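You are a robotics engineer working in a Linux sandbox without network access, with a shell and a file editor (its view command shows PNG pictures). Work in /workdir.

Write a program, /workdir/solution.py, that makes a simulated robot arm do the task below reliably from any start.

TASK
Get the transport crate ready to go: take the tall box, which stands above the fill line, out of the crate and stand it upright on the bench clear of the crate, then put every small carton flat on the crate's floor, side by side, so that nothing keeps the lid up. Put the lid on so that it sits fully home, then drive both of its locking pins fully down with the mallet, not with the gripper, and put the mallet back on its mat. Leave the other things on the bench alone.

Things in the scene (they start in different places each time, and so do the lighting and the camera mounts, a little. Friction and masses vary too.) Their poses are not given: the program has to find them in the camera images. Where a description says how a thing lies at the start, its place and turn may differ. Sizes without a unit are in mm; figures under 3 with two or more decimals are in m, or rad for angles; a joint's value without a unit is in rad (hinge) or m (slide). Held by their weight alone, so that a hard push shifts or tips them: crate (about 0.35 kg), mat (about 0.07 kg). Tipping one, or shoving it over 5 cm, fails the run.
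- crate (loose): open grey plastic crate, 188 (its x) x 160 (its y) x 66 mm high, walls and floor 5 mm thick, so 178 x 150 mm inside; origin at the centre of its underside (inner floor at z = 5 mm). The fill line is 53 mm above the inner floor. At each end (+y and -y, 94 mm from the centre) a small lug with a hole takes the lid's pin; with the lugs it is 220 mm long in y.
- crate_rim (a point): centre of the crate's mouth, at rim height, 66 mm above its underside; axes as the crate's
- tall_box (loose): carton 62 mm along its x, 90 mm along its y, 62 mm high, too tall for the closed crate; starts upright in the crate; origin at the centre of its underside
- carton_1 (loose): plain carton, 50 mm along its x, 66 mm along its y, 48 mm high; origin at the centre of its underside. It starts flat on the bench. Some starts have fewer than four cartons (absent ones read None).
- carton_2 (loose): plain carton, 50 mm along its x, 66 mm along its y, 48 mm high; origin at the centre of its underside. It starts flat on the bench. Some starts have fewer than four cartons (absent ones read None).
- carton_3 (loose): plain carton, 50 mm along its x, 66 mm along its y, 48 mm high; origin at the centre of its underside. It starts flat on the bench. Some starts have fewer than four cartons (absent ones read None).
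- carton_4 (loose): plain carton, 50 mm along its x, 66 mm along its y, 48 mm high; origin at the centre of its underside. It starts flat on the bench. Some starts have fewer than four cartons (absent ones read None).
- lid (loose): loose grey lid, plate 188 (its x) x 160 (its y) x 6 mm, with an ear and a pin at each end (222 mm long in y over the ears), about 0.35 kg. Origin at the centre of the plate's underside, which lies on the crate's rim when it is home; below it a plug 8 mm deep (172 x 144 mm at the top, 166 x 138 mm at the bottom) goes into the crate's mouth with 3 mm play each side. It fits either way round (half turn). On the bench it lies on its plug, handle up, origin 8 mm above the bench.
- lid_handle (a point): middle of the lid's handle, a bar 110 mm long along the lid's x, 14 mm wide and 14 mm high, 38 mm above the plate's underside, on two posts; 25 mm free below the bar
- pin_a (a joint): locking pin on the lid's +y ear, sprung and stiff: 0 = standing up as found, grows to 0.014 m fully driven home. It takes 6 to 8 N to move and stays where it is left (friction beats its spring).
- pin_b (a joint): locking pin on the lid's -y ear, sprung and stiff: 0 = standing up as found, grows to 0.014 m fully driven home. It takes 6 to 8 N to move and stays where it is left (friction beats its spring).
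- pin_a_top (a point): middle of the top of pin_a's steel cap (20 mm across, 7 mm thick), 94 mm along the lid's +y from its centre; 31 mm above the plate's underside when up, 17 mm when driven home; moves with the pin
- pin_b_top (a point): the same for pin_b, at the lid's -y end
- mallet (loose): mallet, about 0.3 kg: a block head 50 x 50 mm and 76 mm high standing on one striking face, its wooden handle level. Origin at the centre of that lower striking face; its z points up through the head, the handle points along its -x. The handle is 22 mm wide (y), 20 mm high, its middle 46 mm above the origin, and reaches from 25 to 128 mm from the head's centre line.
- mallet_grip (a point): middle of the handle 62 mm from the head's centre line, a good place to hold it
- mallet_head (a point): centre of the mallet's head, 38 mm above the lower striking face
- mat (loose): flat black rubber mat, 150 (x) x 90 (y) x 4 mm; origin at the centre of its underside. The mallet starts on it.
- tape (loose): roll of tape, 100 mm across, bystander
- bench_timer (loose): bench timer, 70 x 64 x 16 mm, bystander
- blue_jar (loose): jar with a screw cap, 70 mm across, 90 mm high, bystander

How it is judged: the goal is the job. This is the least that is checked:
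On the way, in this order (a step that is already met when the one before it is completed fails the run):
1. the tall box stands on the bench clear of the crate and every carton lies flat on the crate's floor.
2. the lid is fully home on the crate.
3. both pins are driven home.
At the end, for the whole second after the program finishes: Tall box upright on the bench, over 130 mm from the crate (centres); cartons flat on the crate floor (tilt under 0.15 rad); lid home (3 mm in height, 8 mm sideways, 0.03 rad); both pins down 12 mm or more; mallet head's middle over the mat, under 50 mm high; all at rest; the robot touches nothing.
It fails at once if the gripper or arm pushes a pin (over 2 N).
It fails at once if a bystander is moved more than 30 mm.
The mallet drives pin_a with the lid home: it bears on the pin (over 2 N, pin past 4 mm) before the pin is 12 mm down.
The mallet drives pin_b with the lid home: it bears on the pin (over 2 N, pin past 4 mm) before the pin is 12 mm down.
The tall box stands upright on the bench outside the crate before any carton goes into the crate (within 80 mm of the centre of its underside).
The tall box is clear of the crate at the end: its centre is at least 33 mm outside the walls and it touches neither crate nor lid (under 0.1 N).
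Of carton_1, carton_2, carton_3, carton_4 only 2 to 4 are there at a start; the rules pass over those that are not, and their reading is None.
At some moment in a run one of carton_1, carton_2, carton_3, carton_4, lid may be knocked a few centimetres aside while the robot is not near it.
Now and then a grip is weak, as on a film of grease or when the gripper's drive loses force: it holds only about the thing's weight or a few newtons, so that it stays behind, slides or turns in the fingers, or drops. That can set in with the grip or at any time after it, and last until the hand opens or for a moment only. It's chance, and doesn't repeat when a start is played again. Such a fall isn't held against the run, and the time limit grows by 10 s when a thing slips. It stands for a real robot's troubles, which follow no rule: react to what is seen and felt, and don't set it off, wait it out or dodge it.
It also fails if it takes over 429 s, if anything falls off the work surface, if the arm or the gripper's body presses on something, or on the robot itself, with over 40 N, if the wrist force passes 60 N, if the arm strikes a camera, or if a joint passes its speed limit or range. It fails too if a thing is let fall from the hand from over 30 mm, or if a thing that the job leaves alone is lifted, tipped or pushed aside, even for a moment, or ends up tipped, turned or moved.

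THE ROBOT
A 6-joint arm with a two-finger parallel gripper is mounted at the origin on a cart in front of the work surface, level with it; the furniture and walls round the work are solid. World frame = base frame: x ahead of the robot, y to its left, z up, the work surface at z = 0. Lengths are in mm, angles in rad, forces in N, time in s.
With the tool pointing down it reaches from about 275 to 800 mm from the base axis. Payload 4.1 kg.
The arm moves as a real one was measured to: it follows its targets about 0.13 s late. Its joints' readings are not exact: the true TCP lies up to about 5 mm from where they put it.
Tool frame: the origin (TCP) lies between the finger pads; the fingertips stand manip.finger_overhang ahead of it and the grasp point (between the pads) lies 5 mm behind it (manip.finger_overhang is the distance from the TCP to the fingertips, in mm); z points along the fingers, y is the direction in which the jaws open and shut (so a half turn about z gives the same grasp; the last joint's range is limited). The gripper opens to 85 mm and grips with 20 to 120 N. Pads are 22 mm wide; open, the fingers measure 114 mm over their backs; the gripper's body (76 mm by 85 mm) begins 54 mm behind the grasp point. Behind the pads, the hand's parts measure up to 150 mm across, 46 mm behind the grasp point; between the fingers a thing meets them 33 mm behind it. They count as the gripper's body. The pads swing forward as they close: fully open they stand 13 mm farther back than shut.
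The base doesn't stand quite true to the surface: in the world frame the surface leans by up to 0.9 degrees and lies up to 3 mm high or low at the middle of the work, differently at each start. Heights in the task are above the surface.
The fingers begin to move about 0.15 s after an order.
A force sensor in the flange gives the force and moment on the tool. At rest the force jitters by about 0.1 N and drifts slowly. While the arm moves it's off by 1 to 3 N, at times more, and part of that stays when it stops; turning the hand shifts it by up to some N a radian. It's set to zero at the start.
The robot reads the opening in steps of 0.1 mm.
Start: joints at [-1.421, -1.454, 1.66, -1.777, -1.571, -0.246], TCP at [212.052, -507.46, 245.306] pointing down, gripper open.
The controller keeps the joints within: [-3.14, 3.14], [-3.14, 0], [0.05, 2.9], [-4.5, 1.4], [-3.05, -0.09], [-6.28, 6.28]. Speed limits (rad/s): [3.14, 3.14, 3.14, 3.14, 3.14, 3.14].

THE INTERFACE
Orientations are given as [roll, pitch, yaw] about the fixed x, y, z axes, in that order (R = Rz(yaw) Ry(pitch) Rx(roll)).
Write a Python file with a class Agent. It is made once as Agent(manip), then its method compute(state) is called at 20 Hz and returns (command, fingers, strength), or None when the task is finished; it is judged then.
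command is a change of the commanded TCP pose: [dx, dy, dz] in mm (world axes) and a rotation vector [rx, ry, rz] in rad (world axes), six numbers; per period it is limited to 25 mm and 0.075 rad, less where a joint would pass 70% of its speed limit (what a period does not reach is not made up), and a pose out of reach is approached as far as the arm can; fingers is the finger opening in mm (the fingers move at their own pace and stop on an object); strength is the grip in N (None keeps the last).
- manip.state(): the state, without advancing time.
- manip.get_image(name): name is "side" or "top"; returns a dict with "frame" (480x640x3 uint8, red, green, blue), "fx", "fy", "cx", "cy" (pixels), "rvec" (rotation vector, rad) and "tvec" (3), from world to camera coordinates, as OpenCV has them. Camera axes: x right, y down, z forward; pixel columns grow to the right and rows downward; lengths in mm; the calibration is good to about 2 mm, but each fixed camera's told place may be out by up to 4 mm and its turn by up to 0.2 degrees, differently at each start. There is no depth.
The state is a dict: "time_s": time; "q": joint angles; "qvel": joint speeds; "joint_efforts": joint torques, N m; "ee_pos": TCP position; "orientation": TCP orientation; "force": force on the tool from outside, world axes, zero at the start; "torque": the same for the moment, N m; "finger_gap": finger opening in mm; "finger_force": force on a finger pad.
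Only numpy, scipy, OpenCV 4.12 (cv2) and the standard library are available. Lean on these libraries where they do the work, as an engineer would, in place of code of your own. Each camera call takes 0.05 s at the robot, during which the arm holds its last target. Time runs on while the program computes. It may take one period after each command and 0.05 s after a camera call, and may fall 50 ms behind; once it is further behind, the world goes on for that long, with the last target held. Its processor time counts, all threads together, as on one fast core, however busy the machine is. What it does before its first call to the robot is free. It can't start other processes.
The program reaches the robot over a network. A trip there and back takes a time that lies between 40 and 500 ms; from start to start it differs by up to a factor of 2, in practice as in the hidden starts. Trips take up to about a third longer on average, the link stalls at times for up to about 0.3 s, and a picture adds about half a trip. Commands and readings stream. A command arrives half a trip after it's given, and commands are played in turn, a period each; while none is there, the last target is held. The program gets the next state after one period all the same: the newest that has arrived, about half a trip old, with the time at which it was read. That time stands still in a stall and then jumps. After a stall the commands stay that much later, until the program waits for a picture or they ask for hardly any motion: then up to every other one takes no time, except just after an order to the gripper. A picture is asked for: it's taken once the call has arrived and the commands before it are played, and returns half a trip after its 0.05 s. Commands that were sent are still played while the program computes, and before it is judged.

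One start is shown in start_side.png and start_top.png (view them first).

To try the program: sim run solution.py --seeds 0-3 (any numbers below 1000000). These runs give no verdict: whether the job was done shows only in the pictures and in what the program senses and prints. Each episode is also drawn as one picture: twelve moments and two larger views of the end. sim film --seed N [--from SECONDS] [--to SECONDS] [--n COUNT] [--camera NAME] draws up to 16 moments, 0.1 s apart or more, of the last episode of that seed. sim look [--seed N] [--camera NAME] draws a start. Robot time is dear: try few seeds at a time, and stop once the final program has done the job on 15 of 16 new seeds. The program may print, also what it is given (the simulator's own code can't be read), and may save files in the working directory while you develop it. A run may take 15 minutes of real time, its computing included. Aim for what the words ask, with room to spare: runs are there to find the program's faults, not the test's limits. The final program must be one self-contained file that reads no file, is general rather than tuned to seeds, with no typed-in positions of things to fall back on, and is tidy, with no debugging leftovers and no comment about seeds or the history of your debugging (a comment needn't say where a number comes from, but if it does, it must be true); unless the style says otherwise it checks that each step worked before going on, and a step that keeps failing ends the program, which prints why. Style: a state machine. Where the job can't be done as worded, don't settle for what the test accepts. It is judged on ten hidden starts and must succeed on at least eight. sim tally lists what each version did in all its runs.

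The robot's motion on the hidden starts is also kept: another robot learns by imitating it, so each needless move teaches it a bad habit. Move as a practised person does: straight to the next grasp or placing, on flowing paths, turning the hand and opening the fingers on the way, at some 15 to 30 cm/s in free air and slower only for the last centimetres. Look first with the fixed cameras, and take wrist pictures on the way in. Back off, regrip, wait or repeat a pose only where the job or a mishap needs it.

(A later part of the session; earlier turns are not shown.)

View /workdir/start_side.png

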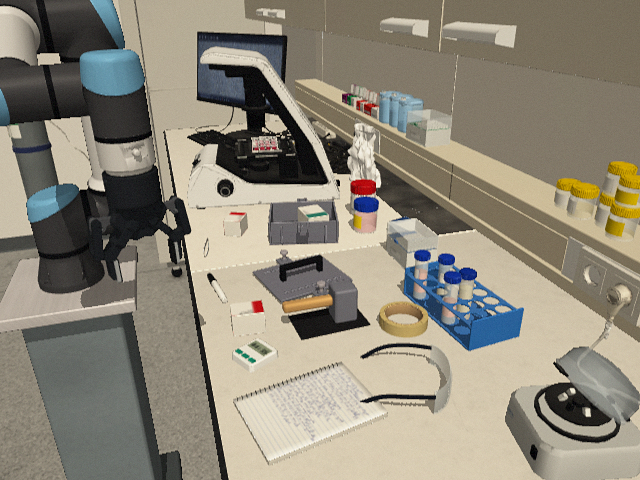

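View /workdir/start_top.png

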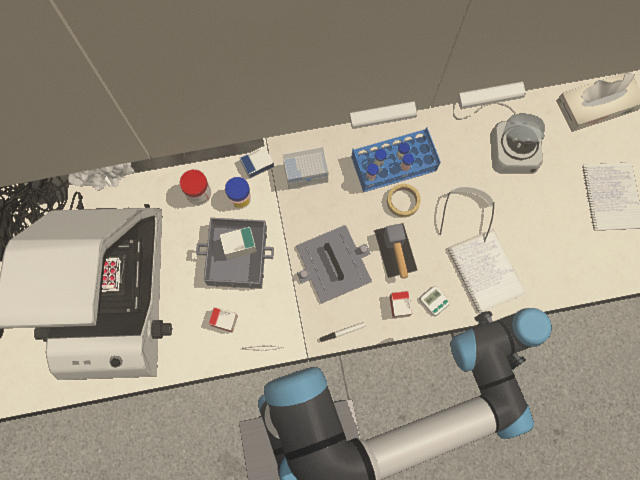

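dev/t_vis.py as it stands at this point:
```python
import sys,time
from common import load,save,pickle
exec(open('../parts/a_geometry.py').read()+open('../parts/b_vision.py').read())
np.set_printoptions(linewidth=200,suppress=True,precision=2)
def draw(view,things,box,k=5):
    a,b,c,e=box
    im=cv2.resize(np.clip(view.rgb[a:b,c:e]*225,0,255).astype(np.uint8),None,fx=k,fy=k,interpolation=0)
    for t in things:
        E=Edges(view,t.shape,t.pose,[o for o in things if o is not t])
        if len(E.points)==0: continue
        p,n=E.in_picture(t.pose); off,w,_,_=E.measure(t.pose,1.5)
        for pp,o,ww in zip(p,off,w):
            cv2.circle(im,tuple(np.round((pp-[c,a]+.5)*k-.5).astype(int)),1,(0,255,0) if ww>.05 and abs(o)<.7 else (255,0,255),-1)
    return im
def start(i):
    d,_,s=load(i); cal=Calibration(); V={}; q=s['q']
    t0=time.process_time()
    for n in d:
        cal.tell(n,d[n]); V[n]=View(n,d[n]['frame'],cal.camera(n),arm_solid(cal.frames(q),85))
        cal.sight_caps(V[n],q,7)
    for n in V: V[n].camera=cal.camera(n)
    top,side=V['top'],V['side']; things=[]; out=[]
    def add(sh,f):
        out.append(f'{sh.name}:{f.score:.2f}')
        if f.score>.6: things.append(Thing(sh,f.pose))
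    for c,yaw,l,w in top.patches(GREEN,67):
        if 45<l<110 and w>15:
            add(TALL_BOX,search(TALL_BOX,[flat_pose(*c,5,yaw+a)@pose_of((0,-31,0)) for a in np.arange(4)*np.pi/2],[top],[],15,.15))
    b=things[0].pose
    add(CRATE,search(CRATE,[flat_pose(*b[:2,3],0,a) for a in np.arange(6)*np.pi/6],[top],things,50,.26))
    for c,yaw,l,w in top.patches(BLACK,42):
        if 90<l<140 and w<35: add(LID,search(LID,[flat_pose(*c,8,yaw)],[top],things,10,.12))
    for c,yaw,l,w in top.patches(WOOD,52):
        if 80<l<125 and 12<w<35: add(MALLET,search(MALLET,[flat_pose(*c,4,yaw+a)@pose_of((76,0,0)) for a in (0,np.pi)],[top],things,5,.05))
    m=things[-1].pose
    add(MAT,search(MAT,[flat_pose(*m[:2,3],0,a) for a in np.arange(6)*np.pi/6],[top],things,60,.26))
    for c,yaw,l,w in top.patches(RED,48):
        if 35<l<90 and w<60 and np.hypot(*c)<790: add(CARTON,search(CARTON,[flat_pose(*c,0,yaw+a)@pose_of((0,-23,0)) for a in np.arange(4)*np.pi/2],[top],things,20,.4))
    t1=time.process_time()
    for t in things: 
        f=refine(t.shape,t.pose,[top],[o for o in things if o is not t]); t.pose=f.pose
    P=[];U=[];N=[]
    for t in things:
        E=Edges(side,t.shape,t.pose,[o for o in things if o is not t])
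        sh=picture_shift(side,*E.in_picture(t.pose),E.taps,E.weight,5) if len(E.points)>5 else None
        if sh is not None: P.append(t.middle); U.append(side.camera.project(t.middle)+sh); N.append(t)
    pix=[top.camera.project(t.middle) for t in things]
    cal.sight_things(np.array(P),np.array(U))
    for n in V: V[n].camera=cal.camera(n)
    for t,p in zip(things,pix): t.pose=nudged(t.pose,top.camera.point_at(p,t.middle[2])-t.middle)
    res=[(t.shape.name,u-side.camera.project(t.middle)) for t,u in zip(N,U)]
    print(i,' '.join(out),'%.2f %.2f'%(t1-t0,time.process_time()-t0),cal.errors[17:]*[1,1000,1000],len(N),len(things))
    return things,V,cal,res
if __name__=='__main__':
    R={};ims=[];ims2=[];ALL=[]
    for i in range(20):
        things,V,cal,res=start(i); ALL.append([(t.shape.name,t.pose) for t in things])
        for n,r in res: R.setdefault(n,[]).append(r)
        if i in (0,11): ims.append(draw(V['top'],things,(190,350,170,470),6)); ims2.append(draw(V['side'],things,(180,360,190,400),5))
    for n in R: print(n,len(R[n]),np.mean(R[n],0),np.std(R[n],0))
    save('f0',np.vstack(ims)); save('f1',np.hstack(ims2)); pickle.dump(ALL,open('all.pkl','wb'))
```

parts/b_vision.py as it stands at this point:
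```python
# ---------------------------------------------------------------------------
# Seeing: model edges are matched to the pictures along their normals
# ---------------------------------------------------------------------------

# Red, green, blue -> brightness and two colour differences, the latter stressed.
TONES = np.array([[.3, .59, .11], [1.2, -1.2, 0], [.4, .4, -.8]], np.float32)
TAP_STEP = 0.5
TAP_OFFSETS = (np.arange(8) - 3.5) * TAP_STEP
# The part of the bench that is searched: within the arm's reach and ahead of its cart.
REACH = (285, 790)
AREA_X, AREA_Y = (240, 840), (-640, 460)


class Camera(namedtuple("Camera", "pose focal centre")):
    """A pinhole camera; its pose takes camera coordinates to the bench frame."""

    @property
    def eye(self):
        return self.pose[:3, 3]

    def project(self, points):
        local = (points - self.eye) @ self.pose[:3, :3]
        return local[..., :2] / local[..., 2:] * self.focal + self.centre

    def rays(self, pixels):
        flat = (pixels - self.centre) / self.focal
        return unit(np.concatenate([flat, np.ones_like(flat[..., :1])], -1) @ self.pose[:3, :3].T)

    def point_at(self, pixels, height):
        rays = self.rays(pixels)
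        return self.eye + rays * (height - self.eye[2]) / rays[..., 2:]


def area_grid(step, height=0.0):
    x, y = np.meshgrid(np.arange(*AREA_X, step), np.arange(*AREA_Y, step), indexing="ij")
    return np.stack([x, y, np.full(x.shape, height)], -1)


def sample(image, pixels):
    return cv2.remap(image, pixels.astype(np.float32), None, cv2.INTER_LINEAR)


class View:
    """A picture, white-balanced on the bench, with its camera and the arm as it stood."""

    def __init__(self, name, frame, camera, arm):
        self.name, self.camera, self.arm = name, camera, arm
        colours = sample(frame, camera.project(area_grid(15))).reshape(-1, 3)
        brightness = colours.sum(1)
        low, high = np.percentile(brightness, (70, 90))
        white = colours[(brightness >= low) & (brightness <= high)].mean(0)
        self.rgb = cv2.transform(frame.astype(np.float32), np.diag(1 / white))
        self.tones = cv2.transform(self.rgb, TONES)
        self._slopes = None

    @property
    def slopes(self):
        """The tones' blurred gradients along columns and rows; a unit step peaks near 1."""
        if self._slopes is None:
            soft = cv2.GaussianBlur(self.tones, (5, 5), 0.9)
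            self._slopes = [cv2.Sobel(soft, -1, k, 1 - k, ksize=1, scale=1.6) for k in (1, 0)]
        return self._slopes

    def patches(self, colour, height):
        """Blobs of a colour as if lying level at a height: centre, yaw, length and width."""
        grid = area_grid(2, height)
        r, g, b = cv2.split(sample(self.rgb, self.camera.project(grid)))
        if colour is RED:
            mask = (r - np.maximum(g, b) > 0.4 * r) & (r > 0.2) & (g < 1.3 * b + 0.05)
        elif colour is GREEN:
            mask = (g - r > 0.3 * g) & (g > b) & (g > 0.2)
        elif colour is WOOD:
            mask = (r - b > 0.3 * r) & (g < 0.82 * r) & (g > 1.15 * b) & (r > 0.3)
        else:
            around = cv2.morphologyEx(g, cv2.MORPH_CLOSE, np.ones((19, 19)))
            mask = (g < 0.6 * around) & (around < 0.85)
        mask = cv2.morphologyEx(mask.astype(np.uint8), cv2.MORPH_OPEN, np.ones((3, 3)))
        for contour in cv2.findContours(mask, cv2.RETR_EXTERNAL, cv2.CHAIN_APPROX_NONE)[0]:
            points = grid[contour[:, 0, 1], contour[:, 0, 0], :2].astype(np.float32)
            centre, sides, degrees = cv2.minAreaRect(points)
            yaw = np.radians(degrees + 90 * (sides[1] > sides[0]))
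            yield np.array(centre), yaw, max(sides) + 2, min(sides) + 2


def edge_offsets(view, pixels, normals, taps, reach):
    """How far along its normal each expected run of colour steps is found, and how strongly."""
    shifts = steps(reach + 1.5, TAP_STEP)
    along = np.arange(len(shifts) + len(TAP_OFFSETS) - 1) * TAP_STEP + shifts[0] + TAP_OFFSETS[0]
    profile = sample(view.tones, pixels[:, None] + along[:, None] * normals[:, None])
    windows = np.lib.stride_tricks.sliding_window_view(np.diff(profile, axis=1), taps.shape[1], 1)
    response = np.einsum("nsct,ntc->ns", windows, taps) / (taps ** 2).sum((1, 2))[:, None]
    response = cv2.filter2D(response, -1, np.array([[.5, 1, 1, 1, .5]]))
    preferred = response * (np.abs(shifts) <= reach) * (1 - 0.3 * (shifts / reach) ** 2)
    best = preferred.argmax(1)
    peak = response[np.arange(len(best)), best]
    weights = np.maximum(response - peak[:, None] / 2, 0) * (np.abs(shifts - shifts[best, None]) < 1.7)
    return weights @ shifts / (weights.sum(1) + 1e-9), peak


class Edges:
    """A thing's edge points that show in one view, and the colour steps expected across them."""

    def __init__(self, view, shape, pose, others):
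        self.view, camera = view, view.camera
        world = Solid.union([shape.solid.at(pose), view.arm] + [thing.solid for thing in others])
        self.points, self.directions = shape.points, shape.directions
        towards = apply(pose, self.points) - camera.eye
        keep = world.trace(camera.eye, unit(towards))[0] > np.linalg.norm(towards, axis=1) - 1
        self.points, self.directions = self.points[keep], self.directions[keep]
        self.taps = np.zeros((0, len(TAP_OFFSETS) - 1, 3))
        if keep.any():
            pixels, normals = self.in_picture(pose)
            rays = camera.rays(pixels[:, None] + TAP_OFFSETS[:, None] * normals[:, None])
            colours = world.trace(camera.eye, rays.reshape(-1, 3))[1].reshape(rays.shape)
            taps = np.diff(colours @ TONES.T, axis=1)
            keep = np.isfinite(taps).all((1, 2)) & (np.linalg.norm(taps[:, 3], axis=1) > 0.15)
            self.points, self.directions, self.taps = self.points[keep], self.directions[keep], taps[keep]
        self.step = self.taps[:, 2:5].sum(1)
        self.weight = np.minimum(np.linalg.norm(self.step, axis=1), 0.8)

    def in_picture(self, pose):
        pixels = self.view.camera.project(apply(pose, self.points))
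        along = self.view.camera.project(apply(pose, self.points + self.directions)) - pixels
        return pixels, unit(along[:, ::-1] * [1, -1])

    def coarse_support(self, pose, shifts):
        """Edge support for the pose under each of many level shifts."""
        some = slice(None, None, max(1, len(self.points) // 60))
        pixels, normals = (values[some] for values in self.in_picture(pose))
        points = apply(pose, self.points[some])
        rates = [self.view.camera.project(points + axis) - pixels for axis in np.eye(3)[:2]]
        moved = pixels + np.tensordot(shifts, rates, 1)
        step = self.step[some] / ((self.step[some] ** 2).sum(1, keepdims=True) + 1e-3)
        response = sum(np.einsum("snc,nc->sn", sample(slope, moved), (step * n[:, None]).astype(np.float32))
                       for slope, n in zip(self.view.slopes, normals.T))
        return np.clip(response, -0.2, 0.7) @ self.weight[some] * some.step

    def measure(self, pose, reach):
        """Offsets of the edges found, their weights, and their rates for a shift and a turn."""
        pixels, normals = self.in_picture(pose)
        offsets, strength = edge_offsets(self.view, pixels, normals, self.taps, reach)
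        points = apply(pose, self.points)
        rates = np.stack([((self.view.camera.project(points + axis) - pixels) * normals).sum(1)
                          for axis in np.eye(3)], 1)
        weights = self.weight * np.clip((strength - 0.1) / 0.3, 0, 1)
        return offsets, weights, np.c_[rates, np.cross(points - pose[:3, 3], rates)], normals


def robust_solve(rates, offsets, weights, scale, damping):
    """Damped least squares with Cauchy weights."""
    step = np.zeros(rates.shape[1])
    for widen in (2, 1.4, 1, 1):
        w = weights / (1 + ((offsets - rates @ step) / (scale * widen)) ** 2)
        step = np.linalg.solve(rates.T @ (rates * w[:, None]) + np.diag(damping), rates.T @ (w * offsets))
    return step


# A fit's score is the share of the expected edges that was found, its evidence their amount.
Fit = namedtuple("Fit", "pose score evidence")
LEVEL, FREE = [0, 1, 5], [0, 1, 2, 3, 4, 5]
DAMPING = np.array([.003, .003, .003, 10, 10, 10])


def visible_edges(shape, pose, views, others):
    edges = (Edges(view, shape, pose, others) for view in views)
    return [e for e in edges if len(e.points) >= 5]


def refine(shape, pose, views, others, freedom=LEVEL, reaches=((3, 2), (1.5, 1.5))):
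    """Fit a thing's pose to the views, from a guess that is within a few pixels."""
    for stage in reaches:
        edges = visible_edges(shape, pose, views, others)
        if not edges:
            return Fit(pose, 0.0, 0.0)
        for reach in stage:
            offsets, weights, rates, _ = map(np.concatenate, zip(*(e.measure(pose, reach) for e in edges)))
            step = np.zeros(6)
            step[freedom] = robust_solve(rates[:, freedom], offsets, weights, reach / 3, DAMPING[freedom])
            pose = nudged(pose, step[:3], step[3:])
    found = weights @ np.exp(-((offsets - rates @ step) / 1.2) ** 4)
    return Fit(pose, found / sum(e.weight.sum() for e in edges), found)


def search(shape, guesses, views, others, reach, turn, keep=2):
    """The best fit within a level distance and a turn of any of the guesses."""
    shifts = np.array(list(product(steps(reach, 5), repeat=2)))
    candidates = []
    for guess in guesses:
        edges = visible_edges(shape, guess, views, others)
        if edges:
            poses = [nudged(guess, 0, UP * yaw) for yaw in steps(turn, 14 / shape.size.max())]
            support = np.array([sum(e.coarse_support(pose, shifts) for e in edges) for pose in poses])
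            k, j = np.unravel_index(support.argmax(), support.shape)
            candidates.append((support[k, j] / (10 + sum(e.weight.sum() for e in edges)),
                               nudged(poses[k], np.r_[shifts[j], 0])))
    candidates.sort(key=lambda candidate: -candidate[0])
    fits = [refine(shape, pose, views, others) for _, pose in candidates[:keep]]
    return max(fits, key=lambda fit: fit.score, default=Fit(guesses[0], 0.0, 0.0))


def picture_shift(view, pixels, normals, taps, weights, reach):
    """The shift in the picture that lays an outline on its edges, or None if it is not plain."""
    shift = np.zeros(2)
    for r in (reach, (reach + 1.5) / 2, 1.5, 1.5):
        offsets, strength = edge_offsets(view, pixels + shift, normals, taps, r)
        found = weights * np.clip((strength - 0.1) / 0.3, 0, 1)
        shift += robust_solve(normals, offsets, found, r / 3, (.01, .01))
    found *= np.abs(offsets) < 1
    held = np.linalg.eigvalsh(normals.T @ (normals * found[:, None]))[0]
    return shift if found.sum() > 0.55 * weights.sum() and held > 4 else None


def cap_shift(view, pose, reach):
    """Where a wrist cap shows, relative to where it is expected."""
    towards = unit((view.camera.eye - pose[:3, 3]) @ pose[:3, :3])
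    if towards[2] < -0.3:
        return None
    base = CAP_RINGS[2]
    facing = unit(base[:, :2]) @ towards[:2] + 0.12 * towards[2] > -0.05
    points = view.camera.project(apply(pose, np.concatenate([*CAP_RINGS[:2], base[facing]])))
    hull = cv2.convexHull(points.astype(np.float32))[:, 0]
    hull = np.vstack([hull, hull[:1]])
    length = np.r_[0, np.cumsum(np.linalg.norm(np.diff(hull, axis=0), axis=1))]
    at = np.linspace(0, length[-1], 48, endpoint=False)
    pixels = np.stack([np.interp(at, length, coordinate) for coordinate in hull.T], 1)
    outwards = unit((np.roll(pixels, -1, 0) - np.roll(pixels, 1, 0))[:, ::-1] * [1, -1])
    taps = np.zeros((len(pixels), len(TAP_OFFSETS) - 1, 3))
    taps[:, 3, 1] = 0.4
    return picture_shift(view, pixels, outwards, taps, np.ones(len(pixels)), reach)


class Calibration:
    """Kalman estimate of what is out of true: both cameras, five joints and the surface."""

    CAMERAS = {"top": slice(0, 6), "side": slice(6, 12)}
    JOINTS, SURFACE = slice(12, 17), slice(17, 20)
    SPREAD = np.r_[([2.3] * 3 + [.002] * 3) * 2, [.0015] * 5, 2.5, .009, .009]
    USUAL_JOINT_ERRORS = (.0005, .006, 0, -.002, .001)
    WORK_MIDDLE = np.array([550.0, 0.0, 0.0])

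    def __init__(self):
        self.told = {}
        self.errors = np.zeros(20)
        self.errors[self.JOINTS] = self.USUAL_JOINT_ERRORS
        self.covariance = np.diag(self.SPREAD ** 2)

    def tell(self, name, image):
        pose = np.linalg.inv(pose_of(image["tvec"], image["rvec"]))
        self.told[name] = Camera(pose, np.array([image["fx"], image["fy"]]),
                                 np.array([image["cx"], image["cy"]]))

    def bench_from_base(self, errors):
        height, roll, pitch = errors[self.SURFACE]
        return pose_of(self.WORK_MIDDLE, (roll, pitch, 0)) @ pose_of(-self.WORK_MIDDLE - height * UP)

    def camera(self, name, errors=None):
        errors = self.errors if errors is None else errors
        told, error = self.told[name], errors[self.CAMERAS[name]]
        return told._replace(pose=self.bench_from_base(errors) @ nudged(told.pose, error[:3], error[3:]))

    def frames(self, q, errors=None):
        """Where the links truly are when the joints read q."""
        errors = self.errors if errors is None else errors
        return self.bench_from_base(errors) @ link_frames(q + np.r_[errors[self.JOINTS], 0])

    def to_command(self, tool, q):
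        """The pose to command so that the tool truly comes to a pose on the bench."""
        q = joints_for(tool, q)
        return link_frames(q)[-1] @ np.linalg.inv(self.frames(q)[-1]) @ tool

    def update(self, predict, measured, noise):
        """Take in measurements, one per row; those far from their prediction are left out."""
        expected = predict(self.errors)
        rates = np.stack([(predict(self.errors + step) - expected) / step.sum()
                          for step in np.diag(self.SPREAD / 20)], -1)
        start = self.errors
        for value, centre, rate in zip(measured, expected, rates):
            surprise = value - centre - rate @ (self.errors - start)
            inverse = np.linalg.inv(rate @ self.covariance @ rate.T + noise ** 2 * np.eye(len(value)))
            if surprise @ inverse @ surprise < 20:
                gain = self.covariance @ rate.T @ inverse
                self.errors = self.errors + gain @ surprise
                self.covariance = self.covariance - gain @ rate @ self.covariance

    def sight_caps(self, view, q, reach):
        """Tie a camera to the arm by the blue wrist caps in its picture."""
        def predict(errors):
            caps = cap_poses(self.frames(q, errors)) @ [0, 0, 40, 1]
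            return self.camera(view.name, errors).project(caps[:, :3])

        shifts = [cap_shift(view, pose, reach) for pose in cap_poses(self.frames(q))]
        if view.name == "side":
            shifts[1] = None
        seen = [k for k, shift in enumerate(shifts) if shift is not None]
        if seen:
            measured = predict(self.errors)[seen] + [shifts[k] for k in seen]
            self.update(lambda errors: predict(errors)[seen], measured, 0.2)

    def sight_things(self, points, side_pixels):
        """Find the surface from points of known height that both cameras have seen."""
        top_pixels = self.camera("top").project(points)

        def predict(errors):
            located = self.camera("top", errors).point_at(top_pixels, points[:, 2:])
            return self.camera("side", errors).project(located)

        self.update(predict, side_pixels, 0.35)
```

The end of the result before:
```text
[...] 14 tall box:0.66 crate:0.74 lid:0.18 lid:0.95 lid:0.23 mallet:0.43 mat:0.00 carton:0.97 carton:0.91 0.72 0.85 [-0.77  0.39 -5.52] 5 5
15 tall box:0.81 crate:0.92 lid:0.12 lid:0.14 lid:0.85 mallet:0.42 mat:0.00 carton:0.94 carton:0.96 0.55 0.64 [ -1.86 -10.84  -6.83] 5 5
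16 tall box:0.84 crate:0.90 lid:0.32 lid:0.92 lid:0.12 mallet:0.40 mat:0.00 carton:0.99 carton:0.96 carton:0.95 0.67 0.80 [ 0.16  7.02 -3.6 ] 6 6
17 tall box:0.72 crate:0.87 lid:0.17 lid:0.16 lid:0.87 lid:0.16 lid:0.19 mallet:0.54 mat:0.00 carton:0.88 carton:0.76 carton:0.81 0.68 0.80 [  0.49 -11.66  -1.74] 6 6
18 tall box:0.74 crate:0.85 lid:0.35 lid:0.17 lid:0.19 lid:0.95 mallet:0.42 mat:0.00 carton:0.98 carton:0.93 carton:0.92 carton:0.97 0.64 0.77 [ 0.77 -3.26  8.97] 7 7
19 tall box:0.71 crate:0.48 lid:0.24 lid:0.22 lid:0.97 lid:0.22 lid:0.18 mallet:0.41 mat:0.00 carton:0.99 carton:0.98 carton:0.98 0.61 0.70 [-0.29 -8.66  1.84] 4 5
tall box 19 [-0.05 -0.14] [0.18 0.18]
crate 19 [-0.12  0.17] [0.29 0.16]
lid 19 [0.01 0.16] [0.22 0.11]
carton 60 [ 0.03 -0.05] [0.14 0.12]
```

```bash
cd /workdir/dev; sed -i 's/if f.score>.6: things/if f.score>(.3 if sh in(MALLET,CRATE) else .6): things/; s/if i in (0,11)/if i in (13,19)/' t_vis.py; export OMP_NUM_THREADS=1 OPENBLAS_NUM_THREADS=1; python3 t_vis.py | tail -12
```

View /workdir/pics/f0.png

View /workdir/pics/f1.png

```text
14 tall box:0.66 crate:0.74 lid:0.18 lid:0.95 lid:0.23 mallet:0.43 mat:0.99 carton:0.97 carton:0.91 0.81 0.97 [-0.95 -1.84 -8.39] 7 7
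15 tall box:0.81 crate:0.92 lid:0.12 lid:0.14 lid:0.85 mallet:0.42 mat:0.99 carton:0.94 carton:0.96 0.79 0.94 [ -2.11 -10.72  -4.76] 7 7
16 tall box:0.84 crate:0.90 lid:0.32 lid:0.92 lid:0.12 mallet:0.40 mat:1.00 carton:0.99 carton:0.96 carton:0.95 0.77 0.93 [-0.24  6.95 -2.63] 8 8
17 tall box:0.72 crate:0.87 lid:0.17 lid:0.16 lid:0.87 lid:0.16 lid:0.19 mallet:0.54 mat:1.00 carton:0.88 carton:0.76 carton:0.81 0.80 0.96 [  0.5  -12.22  -1.17] 8 8
18 tall box:0.74 crate:0.85 lid:0.35 lid:0.17 lid:0.19 lid:0.95 mallet:0.42 mat:1.00 carton:0.98 carton:0.93 carton:0.92 carton:0.97 0.83 0.98 [ 0.6  -3.75  9.28] 9 9
19 tall box:0.71 crate:0.48 lid:0.24 lid:0.23 lid:0.97 lid:0.31 lid:0.12 mallet:0.41 mat:0.99 carton:0.99 carton:0.98 carton:0.98 0.66 0.79 [-0.51 -7.78  4.42] 6 8
tall box 19 [-0.03 -0.15] [0.17 0.23]
crate 19 [-0.1   0.19] [0.31 0.2 ]
lid 19 [-0.    0.13] [0.24 0.25]
mallet 19 [0.09 0.64] [0.27 0.11]
mat 19 [-0.17 -0.61] [0.19 0.53]
carton 60 [ 0.04 -0.1 ] [0.15 0.16]
```

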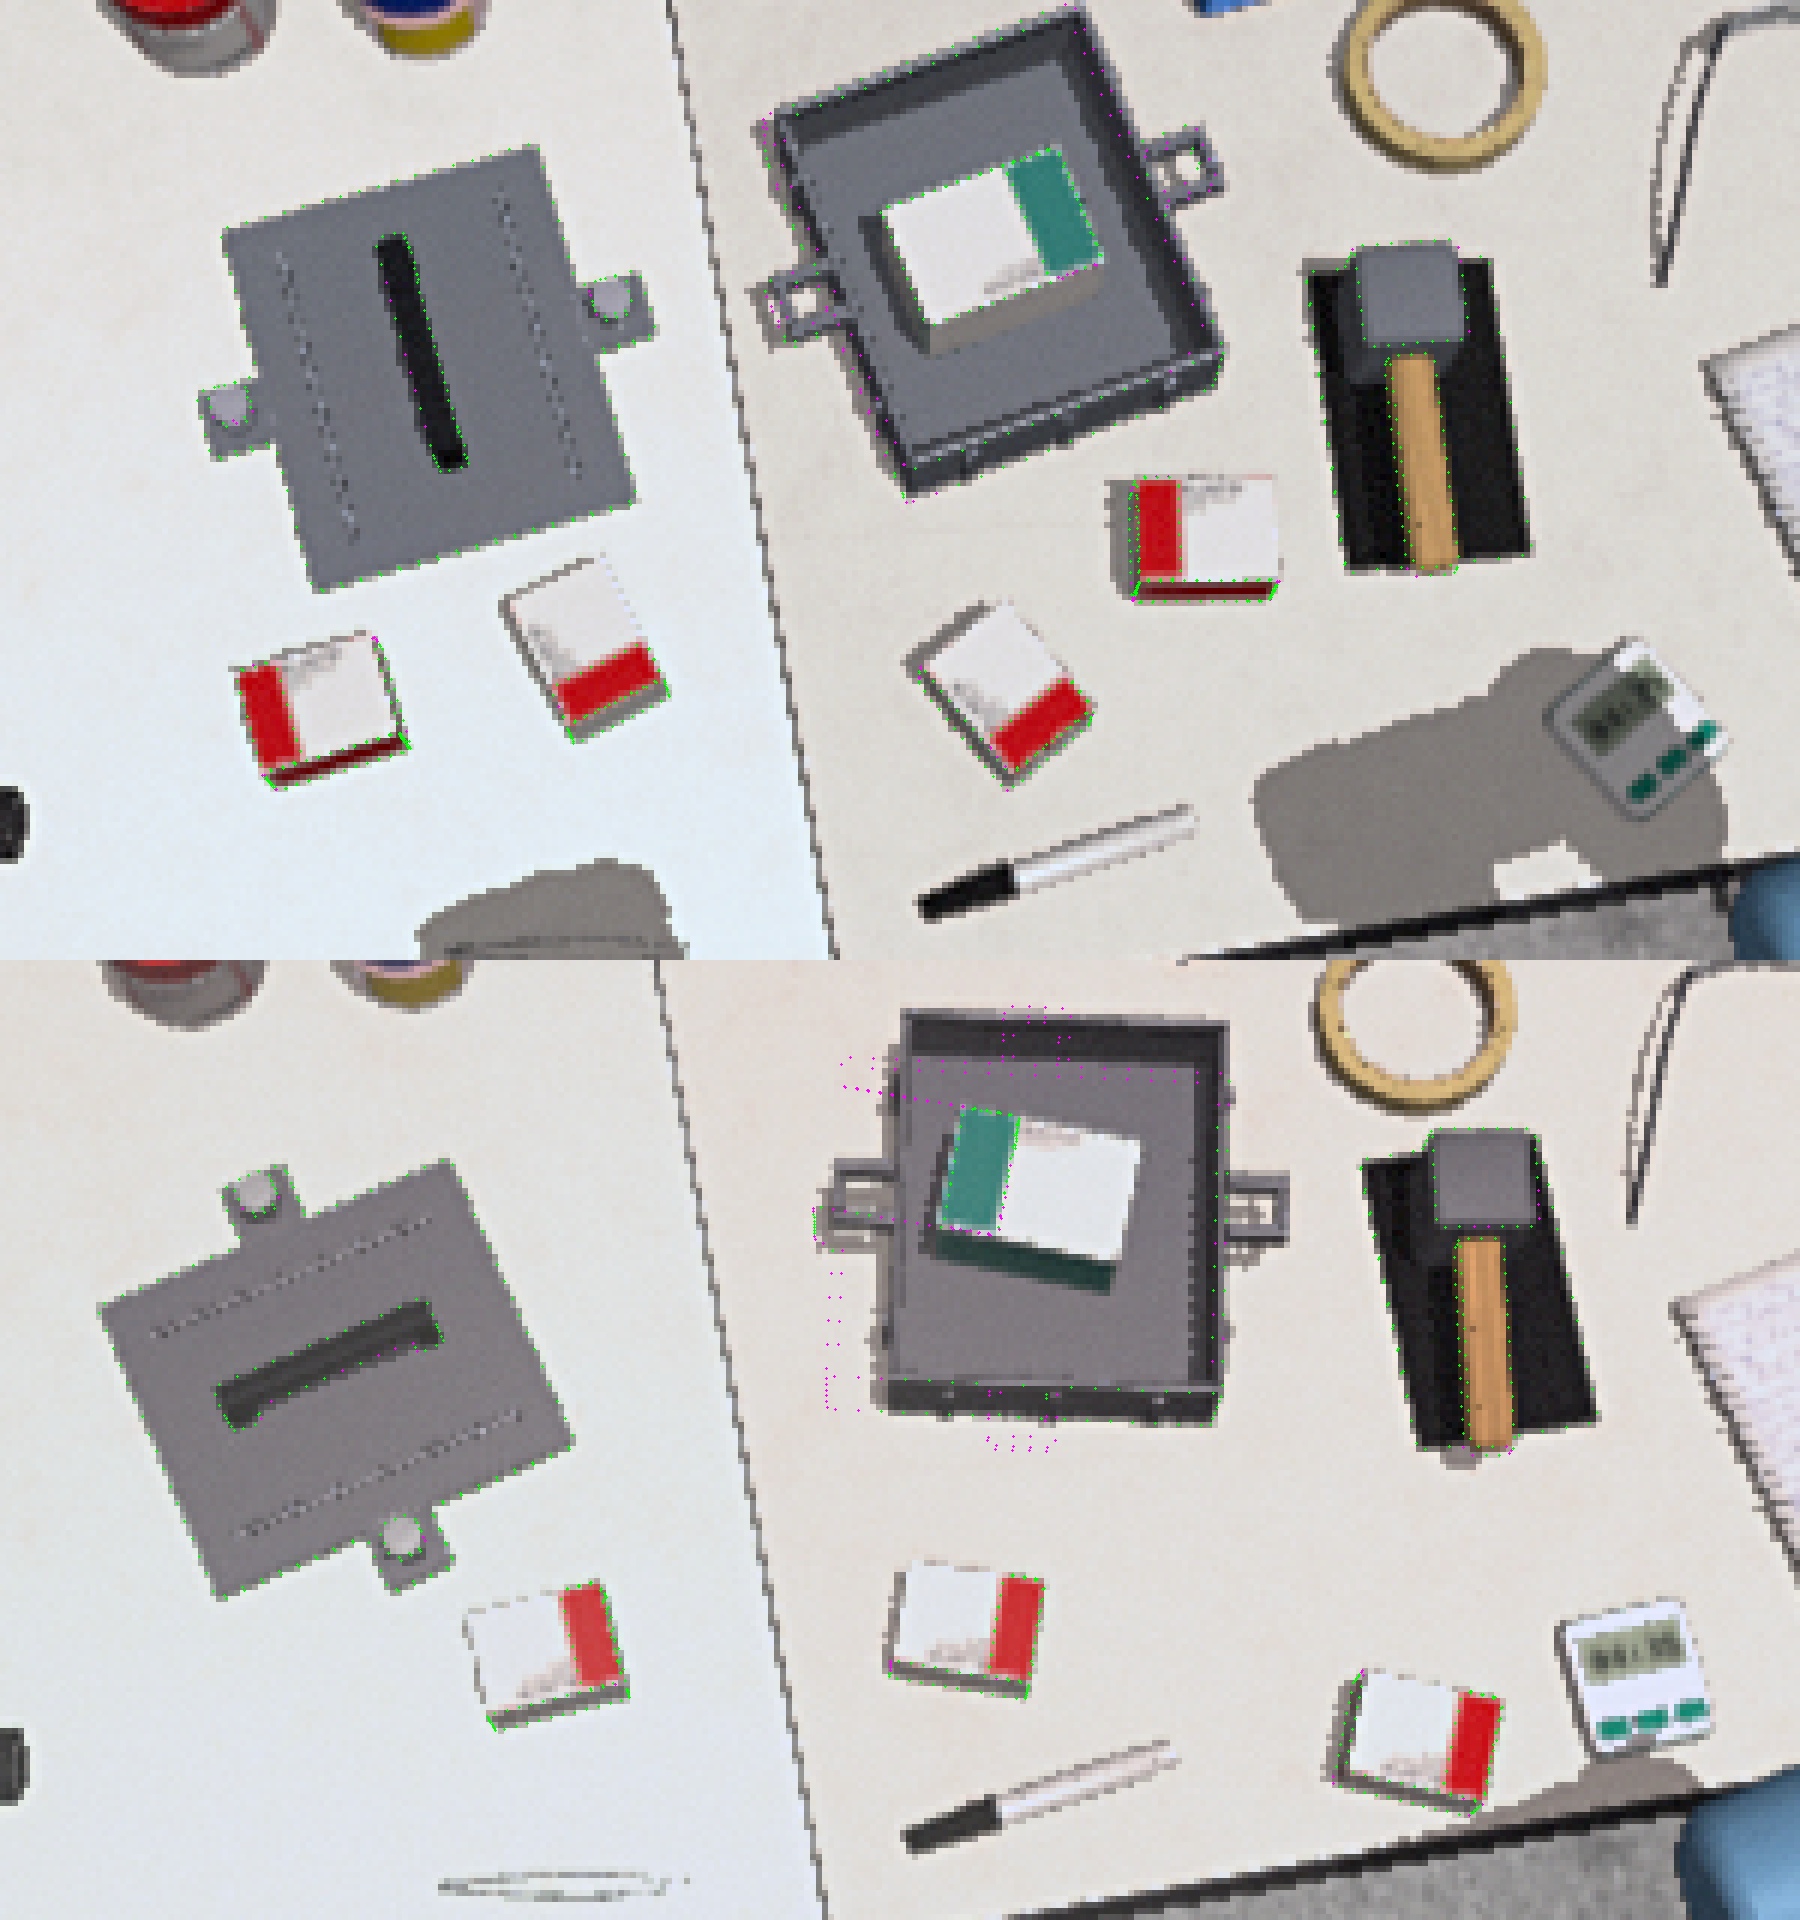

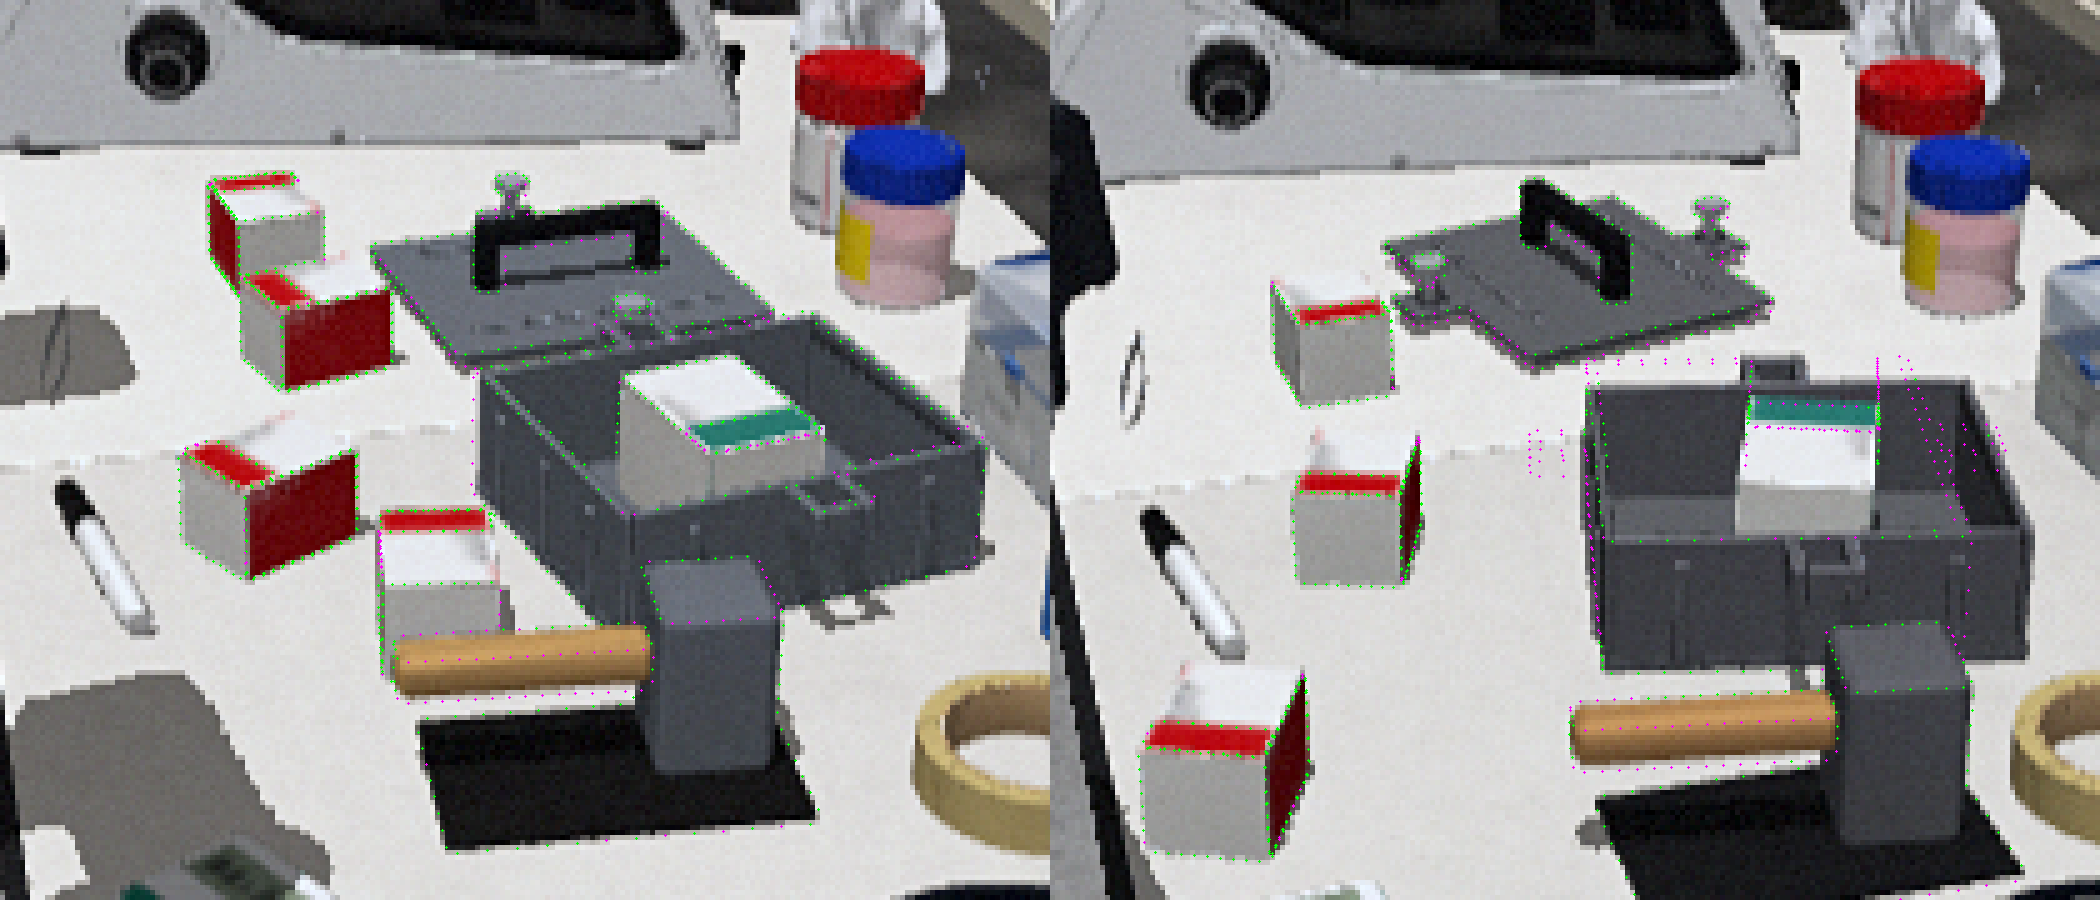

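```bash
cd /workdir/dev; python3 - <<'E'
p='../parts/b_vision.py'; s=open(p).read()
old=s[s.index('def search('):s.index('def picture_shift')]
new='''def best_nearby(shape, guess, views, others, reach, turn, step):
    """The best supported pose on a grid of level shifts and turns about a guess."""
    edges = visible_edges(shape, guess, views, others)
    if not edges:
        return Fit(guess, 0.0, 0.0)
    shifts = np.array(list(product(steps(reach, step), repeat=2)))
    poses = [nudged(guess, 0, UP * yaw) for yaw in steps(turn, 2.5 * step / shape.size.max())]
    support = np.array([sum(e.coarse_support(pose, shifts) for e in edges) for pose in poses])
    k, j = np.unravel_index(support.argmax(), support.shape)
    return Fit(nudged(poses[k], np.r_[shifts[j], 0]),
               support[k, j] / (10 + sum(e.weight.sum() for e in edges)), support[k, j])


def search(shape, guesses, views, others, reach, turn):
    """The best fit within a level distance and a turn of any of the guesses."""
    rough = [best_nearby(shape, guess, views, others, reach, turn, 5) for guess in guesses]
    fits = []
    for fit in sorted(rough, key=lambda fit: -fit.score)[:2]:
        fit = best_nearby(shape, fit.pose, views, others, 6, 14 / shape.size.max(), 1.5)
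        fits.append(refine(shape, fit.pose, views, others, reaches=((1.5, 1.5),)))
    return max(fits, key=lambda fit: fit.score)


'''
s=s.replace(old,new).replace("len(self.points) // 60","len(self.points) // 90")
open(p,'w').write(s)
s=open('t_vis.py').read()
old=s[s.index("    for c,yaw,l,w in top.patches(GREEN"):s.index("    for c,yaw,l,w in top.patches(RED")]
new='''    for c,yaw,l,w in top.patches(GREEN,67):
        if 45<l<110 and w>15:
            add(CRATE,search(CRATE,[flat_pose(*c,0,a) for a in np.arange(6)*np.pi/6],[top],things,70,.26))
            add(TALL_BOX,search(TALL_BOX,[flat_pose(*c,5,yaw+a)@pose_of((0,-31,0)) for a in np.arange(4)*np.pi/2],[top],things,25,.3))
    for c,yaw,l,w in top.patches(BLACK,42):
        if 90<l<140 and w<35 and np.hypot(*(c-things[0].pose[:2,3]))>130 and np.hypot(*c)<790: add(LID,search(LID,[flat_pose(*c,8,yaw)],[top],things,10,.12))
    for c,yaw,l,w in top.patches(WOOD,52):
        if 80<l<125 and 12<w<35:
            add(MAT,search(MAT,[flat_pose(*c,0,a) for a in np.arange(6)*np.pi/6],[top],things,110,.26))
            add(MALLET,search(MALLET,[flat_pose(*c,4,yaw+a)@pose_of((76,0,0)) for a in (0,np.pi)],[top],things,5,.05))
'''
s=s.replace(old,new).replace("if sh is not None: P","if sh is not None and t.shape not in (MAT,MALLET): P")
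s=s.replace("    print(i,' '","""    dd=[]
    for t in things:
        f=refine(t.shape,t.pose,[top,side],[o for o in things if o is not t]); dd.append((t.shape.name,np.r_[(f.pose-t.pose)[:2,3],100*turn_between(t.pose,f.pose)[2],f.score,f.evidence]))
    res+=[('both '+n,r) for n,r in dd]
    c,b=things[:2]; L=np.linalg.inv(c.pose)@b.pose; gaps=[c.solid.only(np.arange(1,5)).distance(apply(b.pose,[[sx*31,y,50] for y in (-11,11)])).min() for sx in (-1,1)]
    out.append('gaps %s'%np.round(gaps))
    print(i,' '""")
open('t_vis.py','w').write(s)
E
export OMP_NUM_THREADS=1 OPENBLAS_NUM_THREADS=1; python3 t_vis.py
```

```text
0 crate:0.91 tall box:0.91 lid:0.90 lid:0.20 lid:0.13 mat:0.82 mallet:0.92 carton:0.94 carton:0.94 carton:0.98 gaps [61. 51.] 1.80 2.16 [  1.45 -12.06   3.32] 6 8
1 crate:0.88 tall box:0.94 lid:0.96 mat:0.97 mallet:0.97 carton:0.86 carton:0.94 gaps [60. 35.] 1.50 1.78 [-1.29  3.87 -9.63] 5 7
2 crate:0.90 tall box:0.97 lid:0.95 mat:0.87 mallet:0.94 carton:0.98 carton:0.93 gaps [29. 59.] 1.57 1.91 [-3.05 -0.06  6.58] 5 7
3 crate:0.89 tall box:0.90 lid:0.98 lid:0.16 mat:0.84 mallet:0.96 carton:0.85 carton:0.95 carton:0.93 carton:0.93 gaps [61. 39.] 1.55 1.93 [ 1.92 -8.21 -4.64] 7 9
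4 crate:0.94 tall box:0.98 lid:0.84 carton:0.99 carton:0.75 carton:0.99 gaps [39. 45.] 0.85 1.05 [ 1.95  0.85 -8.96] 5 6
5 crate:0.90 tall box:0.99 lid:0.95 lid:0.20 mat:0.89 mallet:0.91 carton:0.88 carton:0.94 carton:0.98 carton:0.89 gaps [44. 44.] 1.17 1.44 [ -0.43 -13.41  -7.15] 7 9
6 crate:0.88 tall box:0.88 lid:0.97 lid:0.15 lid:0.33 mat:0.82 mallet:0.96 carton:0.77 carton:0.98 carton:0.78 carton:0.88 gaps [59. 27.] 1.41 1.74 [ 1.36 -9.87  4.04] 7 9
7 crate:0.95 tall box:0.95 lid:0.95 mat:0.96 mallet:0.98 carton:0.94 carton:0.96 gaps [56. 25.] 1.41 1.74 [ 1.34 -1.07 -9.81] 5 7
8 crate:0.79 tall box:0.94 lid:0.19 lid:0.90 lid:0.20 mat:0.87 mallet:0.99 carton:0.98 carton:0.97 carton:0.95 carton:0.95 gaps [52. 49.] 1.52 1.83 [-2.77  2.26 -9.72] 7 9
9 crate:0.96 tall box:0.96 lid:0.92 mat:0.88 mallet:0.95 carton:0.92 carton:0.96 gaps [46. 41.] 1.29 1.52 [ 0.32  4.1  -9.81] 5 7
10 crate:0.91 tall box:0.94 lid:0.87 lid:0.19 mat:0.89 mallet:0.96 carton:0.91 carton:0.90 carton:0.99 carton:0.83 gaps [30. 56.] 1.36 1.70 [  1.34  -6.62 -14.66] 7 9
11 crate:0.91 tall box:0.94 lid:0.92 mat:0.91 mallet:0.95 carton:0.93 carton:0.97 gaps [47. 37.] 1.32 1.58 [-1.86  3.64  1.84] 5 7
12 crate:0.86 tall box:0.98 lid:0.98 lid:0.25 mat:0.87 mallet:0.96 carton:0.97 carton:0.98 carton:0.98 carton:0.42 gaps [44. 41.] 1.34 1.63 [0.22 7.2  7.27] 6 8
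13 crate:0.84 tall box:0.98 lid:0.97 mat:0.87 mallet:0.96 carton:0.90 carton:0.93 carton:0.97 carton:0.93 gaps [60. 56.] 1.98 2.47 [-0.96  4.67  2.58] 7 9
14 crate:0.76 tall box:0.94 lid:0.95 lid:0.23 mat:0.88 mallet:0.96 carton:0.96 carton:0.91 gaps [54. 31.] 1.81 2.03 [-0.85 -0.26 -7.21] 5 7
15 crate:0.92 tall box:0.89 lid:0.86 mat:0.86 mallet:0.89 carton:0.93 carton:0.97 gaps [60. 21.] 1.14 1.36 [ -1.85 -10.81  -6.77] 5 7
16 crate:0.90 tall box:0.95 lid:0.92 lid:0.14 mat:0.90 mallet:0.96 carton:0.99 carton:0.96 carton:0.95 gaps [58. 24.] 1.54 1.86 [ 0.15  6.91 -3.88] 6 8
17 crate:0.87 tall box:0.84 lid:0.87 lid:0.15 mat:0.76 mallet:0.91 carton:0.89 carton:0.76 carton:0.81 gaps [37. 50.] 1.47 1.76 [  0.48 -11.66  -1.75] 6 8
18 crate:0.85 tall box:0.98 lid:0.95 mat:0.87 mallet:0.97 carton:0.98 carton:0.94 carton:0.92 carton:0.98 gaps [39. 45.] 1.30 1.63 [ 0.77 -3.26  9.01] 7 9
19 crate:0.86 tall box:0.93 lid:0.97 mat:0.89 mallet:0.94 carton:0.99 carton:0.98 carton:0.99 gaps [49. 50.] 1.34 1.65 [-0.13 -6.09  7.9 ] 6 8
crate 20 [-0.15  0.18] [0.25 0.16]
tall box 20 [-0.04 -0.15] [0.17 0.16]
lid 19 [0.02 0.17] [0.22 0.11]
carton 60 [ 0.04 -0.06] [0.14 0.12]
both crate 20 [ -0.27  -0.09   0.18   0.89 196.17] [ 0.31  0.22  0.45  0.04 17.03]
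both tall box 20 [ -0.07   0.22   0.32   0.95 152.52] [ 0.33  0.17  0.36  0.02 22.89]
both lid 20 [  0.02  -0.2    0.07   0.86 152.45] [0.28 0.23 0.16 0.05 9.93]
both mat 19 [-0.08  0.32  0.18  0.97 57.68] [0.31 0.23 0.36 0.02 9.61]
both mallet 19 [-0.12 -0.27  0.12  0.81 70.78] [0.39 0.47 0.87 0.04 6.56]
both carton 60 [  0.06   0.12   0.28   0.92 178.24] [ 0.23  0.22  1.08  0.04 36.98]
```

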